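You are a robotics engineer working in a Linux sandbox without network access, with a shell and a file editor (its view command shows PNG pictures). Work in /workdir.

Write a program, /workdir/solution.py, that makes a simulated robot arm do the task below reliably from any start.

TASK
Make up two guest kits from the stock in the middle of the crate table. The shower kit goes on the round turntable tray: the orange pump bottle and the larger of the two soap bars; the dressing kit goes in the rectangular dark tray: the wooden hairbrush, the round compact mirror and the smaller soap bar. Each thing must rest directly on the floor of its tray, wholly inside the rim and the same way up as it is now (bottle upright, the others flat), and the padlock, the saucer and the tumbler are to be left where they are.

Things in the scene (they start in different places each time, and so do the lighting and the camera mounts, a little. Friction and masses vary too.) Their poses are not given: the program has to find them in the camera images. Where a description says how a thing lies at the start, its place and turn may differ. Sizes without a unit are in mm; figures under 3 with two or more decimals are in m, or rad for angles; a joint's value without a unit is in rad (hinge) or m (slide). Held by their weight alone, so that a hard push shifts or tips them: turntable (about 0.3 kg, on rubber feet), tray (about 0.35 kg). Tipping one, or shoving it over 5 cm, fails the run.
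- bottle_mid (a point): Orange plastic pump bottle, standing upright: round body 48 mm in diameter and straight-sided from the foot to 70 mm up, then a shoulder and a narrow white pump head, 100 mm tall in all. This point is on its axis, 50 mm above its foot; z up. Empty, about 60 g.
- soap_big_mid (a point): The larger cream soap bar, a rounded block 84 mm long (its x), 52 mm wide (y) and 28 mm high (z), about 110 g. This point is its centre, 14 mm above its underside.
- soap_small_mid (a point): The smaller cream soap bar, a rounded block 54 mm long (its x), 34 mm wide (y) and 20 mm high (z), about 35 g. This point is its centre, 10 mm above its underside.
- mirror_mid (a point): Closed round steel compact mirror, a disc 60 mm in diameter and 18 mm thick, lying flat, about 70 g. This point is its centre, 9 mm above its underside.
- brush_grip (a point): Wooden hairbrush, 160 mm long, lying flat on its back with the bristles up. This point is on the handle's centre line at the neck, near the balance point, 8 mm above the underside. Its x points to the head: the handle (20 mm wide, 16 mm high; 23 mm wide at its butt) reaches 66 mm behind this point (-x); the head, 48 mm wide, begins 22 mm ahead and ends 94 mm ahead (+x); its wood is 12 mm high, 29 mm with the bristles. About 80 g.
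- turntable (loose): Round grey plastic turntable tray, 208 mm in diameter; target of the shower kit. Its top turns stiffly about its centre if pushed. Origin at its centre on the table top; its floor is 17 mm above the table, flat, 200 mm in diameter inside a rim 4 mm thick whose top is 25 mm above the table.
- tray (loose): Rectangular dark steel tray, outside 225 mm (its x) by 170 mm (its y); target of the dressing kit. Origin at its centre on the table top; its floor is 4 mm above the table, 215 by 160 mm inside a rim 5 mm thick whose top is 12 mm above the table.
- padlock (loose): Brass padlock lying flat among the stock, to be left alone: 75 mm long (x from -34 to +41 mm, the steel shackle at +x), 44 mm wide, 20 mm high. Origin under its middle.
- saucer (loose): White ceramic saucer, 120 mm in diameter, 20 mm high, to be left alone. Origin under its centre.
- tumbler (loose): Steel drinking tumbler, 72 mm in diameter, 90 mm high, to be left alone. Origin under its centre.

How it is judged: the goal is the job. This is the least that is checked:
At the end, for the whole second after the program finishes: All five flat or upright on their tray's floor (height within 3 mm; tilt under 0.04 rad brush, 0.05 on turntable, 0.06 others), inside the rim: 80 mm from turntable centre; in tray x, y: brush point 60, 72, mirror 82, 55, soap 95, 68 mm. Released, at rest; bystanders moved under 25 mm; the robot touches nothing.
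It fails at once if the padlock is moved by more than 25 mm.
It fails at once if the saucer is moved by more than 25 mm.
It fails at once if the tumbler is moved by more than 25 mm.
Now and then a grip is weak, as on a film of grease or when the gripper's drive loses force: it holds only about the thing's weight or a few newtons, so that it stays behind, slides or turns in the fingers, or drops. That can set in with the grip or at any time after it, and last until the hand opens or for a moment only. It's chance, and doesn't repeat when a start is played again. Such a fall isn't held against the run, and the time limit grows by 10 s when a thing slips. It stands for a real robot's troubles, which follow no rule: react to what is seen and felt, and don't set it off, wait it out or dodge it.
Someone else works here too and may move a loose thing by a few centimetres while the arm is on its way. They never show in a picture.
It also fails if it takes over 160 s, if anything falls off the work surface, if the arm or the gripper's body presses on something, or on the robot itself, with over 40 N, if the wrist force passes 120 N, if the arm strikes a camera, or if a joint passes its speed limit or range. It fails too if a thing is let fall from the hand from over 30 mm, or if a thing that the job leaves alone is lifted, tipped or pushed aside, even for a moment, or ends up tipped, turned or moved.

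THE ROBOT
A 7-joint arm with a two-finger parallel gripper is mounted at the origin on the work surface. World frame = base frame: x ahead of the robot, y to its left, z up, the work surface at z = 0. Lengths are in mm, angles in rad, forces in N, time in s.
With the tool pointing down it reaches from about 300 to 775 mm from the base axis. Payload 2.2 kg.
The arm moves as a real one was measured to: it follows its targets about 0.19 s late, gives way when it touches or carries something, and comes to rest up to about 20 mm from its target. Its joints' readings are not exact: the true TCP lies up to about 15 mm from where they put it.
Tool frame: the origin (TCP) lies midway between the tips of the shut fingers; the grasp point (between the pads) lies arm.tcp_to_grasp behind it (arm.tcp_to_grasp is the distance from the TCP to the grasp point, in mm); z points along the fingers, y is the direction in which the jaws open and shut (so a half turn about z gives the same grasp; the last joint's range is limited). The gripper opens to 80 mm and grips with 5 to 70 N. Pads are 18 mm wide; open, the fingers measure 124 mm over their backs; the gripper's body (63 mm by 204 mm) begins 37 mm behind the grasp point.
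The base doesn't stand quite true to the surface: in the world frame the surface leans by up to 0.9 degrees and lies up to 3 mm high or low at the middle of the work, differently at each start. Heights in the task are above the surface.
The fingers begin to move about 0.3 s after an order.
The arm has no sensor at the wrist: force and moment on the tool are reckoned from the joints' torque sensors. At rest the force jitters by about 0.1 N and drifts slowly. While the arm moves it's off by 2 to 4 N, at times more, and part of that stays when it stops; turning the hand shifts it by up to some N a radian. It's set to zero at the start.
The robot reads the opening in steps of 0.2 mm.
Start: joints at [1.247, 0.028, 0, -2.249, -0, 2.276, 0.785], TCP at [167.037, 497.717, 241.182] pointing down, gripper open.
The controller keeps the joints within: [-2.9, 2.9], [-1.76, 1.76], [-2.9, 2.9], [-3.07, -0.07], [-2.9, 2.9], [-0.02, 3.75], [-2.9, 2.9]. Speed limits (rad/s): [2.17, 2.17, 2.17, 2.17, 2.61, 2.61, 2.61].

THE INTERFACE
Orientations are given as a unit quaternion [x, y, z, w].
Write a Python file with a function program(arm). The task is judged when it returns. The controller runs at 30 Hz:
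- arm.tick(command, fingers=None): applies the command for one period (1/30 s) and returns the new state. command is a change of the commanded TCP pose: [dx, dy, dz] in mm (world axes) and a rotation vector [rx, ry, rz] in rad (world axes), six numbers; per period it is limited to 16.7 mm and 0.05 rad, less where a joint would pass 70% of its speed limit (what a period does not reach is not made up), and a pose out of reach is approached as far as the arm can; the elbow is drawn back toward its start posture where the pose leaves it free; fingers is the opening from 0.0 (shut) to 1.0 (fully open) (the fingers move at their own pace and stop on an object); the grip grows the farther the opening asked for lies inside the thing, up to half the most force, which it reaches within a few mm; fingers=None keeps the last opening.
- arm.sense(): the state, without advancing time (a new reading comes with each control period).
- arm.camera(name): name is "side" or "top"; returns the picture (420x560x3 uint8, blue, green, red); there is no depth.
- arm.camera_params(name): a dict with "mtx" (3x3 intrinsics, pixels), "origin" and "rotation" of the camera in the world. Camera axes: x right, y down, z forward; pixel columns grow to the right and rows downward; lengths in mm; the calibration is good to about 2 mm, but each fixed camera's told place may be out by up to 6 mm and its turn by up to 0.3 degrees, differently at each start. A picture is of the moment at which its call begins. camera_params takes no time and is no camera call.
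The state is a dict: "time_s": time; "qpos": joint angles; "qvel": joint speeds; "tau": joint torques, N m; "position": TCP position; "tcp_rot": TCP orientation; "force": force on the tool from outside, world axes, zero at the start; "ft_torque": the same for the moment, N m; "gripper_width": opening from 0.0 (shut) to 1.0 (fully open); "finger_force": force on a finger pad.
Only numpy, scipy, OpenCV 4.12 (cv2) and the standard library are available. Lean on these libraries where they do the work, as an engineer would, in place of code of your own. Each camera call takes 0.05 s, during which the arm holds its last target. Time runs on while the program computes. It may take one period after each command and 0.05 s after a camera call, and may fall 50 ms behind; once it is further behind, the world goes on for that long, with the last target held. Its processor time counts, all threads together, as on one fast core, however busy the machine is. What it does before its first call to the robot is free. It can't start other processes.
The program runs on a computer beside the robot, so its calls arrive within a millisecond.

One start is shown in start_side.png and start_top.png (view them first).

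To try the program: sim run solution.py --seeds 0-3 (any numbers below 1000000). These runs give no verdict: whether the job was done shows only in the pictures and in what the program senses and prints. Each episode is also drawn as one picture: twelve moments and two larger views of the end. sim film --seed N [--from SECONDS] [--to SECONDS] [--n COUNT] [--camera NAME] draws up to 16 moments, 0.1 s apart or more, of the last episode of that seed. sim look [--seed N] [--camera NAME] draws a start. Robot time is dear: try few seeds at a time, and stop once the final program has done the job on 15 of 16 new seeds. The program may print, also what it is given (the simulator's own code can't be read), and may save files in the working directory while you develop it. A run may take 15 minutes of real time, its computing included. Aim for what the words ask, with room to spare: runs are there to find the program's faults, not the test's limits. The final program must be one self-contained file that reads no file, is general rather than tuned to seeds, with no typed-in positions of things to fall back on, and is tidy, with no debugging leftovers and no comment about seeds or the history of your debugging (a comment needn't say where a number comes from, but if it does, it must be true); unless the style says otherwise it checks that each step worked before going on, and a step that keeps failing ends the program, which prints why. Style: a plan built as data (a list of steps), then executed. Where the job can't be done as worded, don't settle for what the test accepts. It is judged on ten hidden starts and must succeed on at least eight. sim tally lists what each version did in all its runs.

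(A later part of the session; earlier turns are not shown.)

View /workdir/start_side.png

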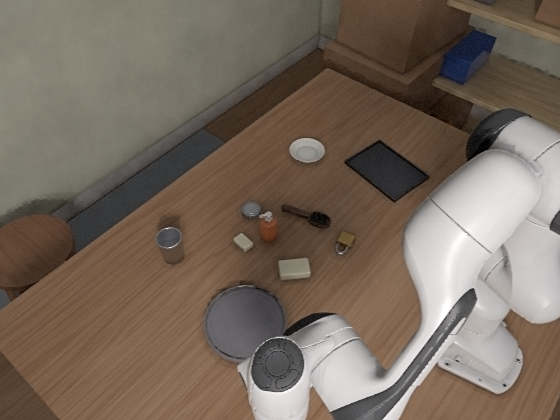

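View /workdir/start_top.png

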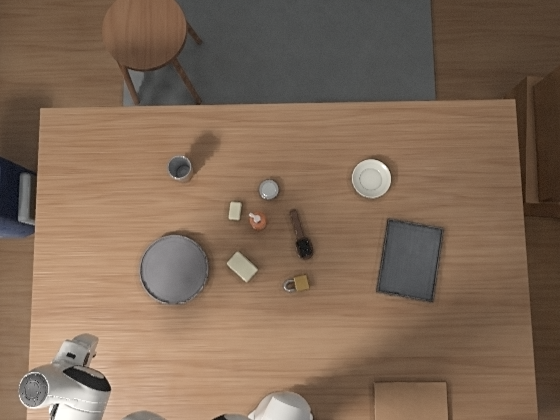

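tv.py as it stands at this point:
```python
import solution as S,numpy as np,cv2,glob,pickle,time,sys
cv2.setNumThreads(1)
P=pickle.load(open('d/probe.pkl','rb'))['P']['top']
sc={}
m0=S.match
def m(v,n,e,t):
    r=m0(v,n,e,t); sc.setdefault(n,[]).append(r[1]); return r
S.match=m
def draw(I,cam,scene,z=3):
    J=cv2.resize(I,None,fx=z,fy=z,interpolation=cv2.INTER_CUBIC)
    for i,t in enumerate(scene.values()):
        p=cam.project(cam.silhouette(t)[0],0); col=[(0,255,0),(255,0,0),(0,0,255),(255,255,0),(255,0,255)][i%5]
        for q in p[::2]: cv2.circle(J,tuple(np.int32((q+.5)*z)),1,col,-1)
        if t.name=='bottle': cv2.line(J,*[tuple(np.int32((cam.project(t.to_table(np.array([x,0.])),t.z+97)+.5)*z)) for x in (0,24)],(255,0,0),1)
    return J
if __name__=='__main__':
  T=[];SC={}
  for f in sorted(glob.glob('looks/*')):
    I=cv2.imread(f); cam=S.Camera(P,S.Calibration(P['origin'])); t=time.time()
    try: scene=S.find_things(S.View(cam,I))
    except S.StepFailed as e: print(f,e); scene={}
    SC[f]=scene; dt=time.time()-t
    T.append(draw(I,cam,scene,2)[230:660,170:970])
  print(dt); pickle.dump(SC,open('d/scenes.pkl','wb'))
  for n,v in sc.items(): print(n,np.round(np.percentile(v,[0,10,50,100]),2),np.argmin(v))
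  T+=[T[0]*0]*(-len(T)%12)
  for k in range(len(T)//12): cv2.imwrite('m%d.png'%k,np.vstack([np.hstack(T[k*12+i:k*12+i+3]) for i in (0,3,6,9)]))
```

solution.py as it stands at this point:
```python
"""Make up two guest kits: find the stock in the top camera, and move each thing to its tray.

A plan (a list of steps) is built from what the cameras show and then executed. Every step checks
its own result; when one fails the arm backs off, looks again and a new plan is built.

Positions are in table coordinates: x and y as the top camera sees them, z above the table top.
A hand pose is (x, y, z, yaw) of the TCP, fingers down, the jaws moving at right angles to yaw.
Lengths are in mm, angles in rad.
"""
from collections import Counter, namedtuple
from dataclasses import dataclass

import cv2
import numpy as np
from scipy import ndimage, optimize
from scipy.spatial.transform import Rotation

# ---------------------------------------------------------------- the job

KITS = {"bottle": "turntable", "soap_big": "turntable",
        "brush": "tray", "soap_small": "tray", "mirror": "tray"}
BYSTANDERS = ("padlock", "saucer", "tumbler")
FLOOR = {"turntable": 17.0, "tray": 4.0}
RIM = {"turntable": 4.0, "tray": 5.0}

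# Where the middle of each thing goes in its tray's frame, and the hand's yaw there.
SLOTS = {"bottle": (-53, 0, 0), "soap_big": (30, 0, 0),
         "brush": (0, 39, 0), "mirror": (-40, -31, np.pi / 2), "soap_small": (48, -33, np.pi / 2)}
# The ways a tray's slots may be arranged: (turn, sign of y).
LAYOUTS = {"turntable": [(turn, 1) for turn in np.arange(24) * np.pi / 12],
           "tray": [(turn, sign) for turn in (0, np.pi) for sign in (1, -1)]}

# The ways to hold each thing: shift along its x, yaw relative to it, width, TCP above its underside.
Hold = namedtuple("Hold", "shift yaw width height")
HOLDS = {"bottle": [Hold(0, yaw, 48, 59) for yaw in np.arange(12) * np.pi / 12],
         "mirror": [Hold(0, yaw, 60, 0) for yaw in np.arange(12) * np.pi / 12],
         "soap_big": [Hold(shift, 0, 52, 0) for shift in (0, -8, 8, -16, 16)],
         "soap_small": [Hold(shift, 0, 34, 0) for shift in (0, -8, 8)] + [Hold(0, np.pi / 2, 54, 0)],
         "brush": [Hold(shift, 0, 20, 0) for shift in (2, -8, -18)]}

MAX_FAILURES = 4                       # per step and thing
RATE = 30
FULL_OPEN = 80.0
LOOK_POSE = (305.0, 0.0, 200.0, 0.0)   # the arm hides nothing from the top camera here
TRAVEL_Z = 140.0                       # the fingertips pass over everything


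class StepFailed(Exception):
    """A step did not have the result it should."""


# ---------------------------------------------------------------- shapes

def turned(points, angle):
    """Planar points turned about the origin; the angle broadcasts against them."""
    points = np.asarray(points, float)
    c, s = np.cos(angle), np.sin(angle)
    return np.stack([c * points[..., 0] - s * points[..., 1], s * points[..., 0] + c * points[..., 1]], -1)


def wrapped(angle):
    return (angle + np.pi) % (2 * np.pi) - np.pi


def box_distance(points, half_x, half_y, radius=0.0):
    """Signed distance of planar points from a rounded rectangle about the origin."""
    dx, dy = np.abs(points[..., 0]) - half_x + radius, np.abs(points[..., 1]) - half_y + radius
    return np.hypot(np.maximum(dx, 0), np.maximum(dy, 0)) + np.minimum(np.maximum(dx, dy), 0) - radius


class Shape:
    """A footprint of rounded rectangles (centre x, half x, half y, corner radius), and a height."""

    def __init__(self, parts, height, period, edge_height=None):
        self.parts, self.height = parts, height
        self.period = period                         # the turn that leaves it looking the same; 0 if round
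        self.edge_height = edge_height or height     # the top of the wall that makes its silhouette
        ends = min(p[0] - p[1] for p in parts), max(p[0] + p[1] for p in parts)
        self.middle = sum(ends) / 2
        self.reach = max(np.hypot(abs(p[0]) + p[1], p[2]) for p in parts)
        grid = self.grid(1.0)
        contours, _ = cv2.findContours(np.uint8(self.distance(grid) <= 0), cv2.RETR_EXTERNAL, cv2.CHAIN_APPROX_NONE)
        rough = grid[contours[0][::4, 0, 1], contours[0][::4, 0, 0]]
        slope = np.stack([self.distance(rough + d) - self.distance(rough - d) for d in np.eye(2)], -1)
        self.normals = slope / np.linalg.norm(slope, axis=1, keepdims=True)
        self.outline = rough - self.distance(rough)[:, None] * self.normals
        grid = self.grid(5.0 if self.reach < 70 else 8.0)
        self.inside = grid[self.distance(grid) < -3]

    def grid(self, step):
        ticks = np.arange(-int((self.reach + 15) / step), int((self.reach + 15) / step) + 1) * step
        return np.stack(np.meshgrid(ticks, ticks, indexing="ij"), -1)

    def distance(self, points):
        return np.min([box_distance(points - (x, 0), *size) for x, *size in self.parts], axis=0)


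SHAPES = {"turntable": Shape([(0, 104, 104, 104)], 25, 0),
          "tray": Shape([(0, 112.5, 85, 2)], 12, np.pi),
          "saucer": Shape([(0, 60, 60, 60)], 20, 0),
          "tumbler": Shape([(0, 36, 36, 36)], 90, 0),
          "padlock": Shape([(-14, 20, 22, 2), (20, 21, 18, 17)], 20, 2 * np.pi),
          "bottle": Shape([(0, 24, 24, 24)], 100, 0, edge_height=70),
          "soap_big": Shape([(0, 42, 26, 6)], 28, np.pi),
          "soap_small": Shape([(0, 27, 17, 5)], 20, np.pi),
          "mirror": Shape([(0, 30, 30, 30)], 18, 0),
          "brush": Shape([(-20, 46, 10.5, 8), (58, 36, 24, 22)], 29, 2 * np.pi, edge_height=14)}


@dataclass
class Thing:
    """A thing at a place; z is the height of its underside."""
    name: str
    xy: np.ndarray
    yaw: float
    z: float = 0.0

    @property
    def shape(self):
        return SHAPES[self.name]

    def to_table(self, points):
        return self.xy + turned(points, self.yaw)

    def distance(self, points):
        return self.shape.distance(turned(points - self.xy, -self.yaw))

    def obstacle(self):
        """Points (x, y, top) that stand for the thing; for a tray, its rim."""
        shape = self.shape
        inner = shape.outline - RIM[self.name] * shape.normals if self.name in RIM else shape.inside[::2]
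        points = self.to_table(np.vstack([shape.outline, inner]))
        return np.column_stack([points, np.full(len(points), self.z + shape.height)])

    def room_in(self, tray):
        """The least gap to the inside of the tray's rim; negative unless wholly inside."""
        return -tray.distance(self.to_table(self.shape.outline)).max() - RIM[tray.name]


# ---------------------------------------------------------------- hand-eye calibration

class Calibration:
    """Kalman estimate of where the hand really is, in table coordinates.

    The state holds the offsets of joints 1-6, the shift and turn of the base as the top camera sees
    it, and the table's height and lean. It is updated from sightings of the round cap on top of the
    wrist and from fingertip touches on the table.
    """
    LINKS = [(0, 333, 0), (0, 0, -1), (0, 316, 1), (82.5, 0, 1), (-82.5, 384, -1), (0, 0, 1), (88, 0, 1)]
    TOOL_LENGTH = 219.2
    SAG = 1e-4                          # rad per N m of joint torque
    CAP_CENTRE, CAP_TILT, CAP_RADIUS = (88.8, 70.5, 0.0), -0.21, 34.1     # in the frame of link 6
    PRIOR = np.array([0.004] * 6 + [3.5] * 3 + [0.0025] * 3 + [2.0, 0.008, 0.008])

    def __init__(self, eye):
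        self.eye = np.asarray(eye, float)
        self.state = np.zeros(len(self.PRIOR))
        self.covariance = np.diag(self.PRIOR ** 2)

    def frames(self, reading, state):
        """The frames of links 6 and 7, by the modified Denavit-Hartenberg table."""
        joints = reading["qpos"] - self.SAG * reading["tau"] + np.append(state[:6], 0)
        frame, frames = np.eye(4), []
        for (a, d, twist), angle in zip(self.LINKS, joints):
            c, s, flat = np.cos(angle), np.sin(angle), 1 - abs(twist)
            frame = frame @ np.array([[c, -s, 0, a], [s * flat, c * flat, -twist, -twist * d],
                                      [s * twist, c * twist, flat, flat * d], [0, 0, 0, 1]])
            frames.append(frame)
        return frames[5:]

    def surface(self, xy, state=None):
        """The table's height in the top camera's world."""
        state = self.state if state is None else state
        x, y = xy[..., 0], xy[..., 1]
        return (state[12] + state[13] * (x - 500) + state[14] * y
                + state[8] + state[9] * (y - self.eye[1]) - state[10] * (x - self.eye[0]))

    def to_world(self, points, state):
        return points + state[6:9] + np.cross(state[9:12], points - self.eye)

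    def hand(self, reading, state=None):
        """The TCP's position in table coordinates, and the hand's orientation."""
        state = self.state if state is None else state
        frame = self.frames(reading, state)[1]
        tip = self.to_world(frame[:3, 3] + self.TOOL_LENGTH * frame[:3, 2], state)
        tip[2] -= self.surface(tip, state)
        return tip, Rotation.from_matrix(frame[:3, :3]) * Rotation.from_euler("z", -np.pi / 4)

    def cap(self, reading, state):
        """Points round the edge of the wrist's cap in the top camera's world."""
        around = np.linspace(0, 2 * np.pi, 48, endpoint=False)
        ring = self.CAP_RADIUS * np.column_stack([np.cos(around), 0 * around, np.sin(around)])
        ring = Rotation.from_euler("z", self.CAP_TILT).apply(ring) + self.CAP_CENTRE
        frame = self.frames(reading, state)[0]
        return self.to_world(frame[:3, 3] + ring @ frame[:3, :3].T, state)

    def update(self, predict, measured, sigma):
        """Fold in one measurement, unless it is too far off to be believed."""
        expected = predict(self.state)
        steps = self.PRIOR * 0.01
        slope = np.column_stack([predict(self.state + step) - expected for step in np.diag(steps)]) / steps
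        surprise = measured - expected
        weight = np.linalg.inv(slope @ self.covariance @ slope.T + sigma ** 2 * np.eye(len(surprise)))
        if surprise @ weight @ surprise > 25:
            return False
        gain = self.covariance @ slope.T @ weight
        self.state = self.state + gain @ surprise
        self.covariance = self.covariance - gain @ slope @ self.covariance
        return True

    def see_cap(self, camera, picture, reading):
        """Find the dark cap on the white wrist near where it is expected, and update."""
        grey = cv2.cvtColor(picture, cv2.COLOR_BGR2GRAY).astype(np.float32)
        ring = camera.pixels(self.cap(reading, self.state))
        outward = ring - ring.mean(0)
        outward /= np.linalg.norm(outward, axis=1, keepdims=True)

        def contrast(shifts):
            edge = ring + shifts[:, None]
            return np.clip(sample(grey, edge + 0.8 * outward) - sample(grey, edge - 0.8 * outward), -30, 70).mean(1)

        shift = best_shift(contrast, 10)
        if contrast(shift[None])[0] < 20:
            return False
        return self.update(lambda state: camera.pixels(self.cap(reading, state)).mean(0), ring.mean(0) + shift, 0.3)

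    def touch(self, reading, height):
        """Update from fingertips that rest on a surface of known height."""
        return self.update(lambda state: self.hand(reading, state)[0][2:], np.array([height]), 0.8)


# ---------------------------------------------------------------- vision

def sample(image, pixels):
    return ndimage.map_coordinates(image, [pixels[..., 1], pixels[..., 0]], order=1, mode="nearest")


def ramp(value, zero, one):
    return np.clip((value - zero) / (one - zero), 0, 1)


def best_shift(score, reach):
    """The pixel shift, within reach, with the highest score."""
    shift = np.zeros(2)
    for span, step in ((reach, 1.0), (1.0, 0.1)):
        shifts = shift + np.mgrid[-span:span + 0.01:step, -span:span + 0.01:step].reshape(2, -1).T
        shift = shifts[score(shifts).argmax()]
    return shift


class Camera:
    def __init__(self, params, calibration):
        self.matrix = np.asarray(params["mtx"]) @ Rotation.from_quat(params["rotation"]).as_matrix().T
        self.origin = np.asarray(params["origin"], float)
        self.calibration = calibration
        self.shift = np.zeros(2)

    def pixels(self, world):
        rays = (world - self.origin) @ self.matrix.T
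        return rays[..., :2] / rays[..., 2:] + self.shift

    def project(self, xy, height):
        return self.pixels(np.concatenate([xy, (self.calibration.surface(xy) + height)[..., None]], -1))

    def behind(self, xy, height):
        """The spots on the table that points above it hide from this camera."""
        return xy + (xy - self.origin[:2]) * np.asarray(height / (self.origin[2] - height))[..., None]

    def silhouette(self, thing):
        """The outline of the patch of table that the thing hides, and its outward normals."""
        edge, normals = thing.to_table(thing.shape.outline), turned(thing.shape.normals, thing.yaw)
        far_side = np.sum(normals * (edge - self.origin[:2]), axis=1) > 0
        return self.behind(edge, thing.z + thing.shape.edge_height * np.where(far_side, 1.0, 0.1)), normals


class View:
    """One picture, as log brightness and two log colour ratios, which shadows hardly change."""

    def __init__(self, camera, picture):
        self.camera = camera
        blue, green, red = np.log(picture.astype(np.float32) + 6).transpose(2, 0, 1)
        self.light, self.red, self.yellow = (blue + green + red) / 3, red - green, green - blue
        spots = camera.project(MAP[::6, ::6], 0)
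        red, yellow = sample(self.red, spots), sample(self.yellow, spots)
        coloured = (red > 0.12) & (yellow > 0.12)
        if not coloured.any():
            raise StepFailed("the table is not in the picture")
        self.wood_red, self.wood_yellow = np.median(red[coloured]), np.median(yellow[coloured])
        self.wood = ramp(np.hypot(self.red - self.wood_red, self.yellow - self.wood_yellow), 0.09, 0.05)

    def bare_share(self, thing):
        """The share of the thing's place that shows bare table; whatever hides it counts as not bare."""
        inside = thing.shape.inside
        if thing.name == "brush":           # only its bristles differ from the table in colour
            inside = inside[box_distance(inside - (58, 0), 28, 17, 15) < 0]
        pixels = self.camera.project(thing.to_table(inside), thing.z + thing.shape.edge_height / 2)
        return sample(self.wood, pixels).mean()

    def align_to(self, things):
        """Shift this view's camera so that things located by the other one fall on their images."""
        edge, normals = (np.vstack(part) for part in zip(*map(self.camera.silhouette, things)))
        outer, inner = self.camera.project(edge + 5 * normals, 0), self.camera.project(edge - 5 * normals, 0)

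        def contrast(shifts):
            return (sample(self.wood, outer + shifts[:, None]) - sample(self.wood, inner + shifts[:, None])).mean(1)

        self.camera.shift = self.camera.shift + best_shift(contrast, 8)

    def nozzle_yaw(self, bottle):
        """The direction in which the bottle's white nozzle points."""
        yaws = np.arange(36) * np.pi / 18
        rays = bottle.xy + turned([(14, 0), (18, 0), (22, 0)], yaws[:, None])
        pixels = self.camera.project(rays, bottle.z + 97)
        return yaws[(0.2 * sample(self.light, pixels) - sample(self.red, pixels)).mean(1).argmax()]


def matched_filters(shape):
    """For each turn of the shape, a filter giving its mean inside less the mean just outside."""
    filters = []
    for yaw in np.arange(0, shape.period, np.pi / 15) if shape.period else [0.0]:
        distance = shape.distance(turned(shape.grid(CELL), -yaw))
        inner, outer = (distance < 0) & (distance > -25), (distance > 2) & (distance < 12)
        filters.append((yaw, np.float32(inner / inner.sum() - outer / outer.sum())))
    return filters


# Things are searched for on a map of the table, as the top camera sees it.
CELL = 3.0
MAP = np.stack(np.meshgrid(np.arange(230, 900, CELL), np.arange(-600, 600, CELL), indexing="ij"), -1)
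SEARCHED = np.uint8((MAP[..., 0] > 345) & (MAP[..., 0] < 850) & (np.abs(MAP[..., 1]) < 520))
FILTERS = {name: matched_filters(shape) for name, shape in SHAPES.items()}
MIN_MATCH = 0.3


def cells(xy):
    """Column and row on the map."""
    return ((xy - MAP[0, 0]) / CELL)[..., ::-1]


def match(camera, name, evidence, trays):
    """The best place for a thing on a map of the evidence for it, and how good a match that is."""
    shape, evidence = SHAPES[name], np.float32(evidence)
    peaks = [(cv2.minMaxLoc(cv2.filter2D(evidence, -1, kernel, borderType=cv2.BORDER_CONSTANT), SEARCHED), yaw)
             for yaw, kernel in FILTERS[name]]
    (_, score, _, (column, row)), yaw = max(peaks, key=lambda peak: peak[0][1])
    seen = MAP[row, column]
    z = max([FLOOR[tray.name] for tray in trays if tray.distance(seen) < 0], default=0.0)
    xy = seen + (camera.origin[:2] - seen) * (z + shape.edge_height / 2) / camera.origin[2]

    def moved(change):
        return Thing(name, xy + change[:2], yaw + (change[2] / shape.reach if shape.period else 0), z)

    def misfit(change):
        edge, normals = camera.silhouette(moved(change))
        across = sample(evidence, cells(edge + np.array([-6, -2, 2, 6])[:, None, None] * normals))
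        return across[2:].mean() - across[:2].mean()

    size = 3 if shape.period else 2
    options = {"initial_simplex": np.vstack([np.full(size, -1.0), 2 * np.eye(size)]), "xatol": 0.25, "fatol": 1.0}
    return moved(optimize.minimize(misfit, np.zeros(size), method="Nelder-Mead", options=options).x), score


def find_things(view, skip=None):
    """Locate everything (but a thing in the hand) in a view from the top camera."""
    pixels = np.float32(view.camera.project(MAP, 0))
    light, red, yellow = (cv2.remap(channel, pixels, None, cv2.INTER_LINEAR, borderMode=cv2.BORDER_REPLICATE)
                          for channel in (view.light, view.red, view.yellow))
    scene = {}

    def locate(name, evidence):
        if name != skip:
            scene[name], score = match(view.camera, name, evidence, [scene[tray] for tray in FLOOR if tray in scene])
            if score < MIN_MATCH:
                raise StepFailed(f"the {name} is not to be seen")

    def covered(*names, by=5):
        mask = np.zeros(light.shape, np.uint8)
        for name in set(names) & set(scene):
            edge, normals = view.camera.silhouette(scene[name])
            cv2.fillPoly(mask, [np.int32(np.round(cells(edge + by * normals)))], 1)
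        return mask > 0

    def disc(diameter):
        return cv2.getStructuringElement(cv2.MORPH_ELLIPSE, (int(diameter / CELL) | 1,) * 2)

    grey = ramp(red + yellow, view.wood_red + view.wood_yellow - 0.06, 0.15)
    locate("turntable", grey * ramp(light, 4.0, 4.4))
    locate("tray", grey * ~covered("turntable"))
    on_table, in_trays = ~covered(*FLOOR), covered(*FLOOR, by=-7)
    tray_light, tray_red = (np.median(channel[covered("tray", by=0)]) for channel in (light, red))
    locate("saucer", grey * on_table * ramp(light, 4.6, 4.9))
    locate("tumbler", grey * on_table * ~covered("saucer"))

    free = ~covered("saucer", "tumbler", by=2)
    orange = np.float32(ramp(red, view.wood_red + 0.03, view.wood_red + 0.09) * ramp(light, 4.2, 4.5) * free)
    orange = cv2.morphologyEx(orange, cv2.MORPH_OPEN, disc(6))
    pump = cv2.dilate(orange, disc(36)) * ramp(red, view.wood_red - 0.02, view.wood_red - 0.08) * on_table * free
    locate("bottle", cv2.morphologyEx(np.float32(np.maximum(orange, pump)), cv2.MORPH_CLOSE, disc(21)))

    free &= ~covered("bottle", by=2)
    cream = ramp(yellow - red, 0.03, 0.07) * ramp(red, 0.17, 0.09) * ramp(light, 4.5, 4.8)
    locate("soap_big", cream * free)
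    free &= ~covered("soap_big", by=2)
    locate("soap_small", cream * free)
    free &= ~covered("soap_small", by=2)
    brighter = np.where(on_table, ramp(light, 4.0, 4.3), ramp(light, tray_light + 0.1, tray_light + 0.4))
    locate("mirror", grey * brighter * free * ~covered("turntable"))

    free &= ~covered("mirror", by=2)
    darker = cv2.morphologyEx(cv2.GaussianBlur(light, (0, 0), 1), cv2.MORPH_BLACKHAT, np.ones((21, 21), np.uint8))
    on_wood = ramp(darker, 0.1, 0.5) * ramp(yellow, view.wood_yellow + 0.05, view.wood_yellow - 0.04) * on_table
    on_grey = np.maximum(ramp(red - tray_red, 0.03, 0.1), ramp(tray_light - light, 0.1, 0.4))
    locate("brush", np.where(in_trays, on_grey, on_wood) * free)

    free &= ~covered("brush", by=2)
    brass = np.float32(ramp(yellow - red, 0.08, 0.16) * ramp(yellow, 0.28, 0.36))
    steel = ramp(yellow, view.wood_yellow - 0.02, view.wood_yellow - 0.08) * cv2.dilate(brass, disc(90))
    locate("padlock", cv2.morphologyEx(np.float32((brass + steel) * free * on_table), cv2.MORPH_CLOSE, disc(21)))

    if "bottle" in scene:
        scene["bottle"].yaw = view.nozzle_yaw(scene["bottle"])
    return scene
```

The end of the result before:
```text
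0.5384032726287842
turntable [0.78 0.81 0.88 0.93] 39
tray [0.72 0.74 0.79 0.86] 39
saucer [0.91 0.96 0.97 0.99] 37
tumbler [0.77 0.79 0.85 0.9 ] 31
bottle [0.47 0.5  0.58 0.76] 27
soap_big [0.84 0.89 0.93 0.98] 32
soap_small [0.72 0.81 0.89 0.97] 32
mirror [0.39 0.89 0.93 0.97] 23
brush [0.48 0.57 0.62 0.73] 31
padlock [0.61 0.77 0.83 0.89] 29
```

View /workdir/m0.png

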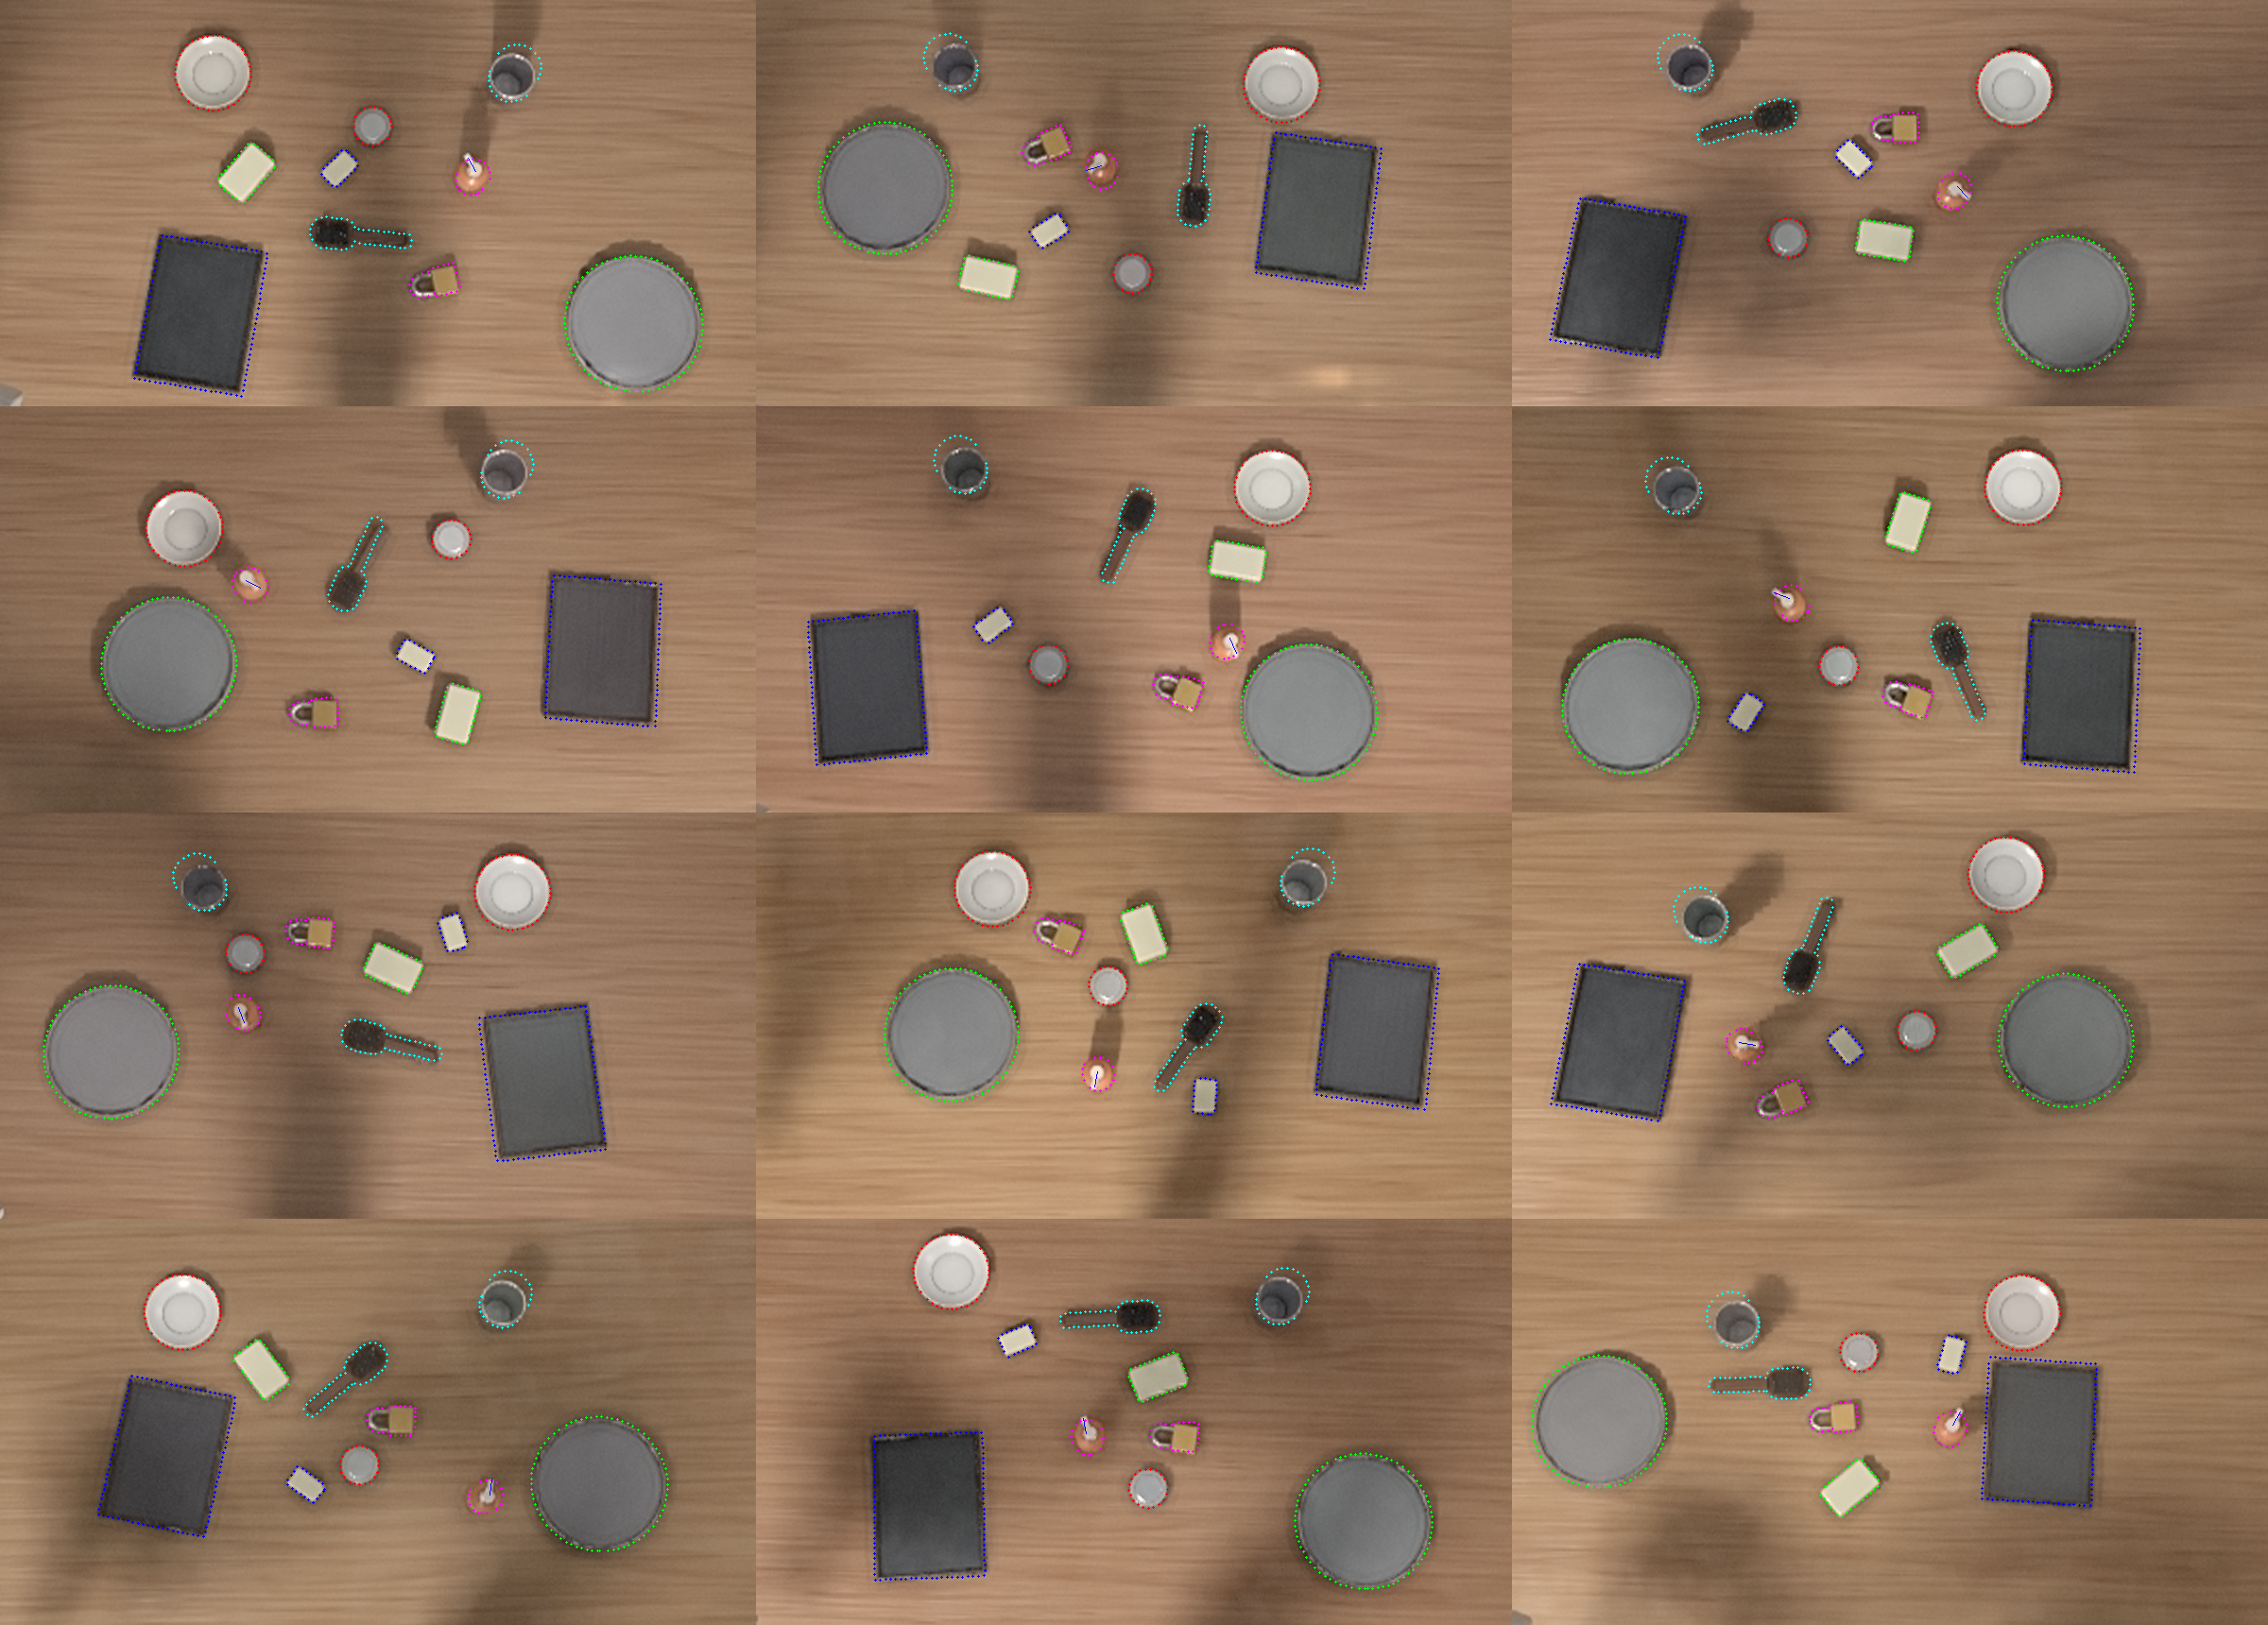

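```bash
cd /workdir; cat > ed.py <<'E'
s=open('solution.py').read()
def rep(a,b):
    global s
    assert s.count(a)==1,(a,s.count(a)); s=s.replace(a,b)
rep("edge_height=None):","wall=None):")
rep("        self.edge_height = edge_height or height     # the top of the wall that makes its silhouette\n","        self.wall = wall or (0.1 * height, height)   # the heights between which its outline shows\n")
rep("90, 0),","90, 0, wall=(85, 90)),"); rep("edge_height=70","wall=(5, 70)"); rep("edge_height=14","wall=(2, 16)")
rep("thing.z + thing.shape.edge_height * np.where(far_side, 1.0, 0.1))","thing.z + np.take(thing.shape.wall, far_side))")
rep("thing.z + thing.shape.edge_height / 2)","thing.z + np.mean(thing.shape.wall))")
rep("(z + shape.edge_height / 2)","(z + np.mean(shape.wall))")
rep('''    def misfit(change):
        edge, normals = camera.silhouette(moved(change))
        across = sample(evidence, cells(edge + np.array([-6, -2, 2, 6])[:, None, None] * normals))
        return across[2:].mean() - across[:2].mean()
''','''    blur = 6.0 if name in FLOOR else 3.5
    across = np.linspace(-2, 2, 8)

    def misfit(change):
        edge, normals = camera.silhouette(moved(change))
        profile = sample(evidence, cells(edge + blur * across[:, None, None] * normals)).mean(1)
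        return profile @ (across * np.exp(-across ** 2 / 2))
''')
open('solution.py','w').write(s)
E
python3 ed.py; python3 tv.py
```

View /workdir/m1.png

View /workdir/m2.png

```text
0.5416245460510254
turntable [0.78 0.81 0.88 0.93] 39
tray [0.72 0.74 0.79 0.86] 39
saucer [0.91 0.96 0.97 0.99] 37
tumbler [0.77 0.79 0.85 0.9 ] 31
bottle [0.47 0.5  0.58 0.76] 27
soap_big [0.84 0.89 0.93 0.98] 32
soap_small [0.72 0.81 0.89 0.97] 32
mirror [0.39 0.89 0.93 0.97] 23
brush [0.48 0.57 0.62 0.73] 31
padlock [0.61 0.77 0.83 0.89] 29
```

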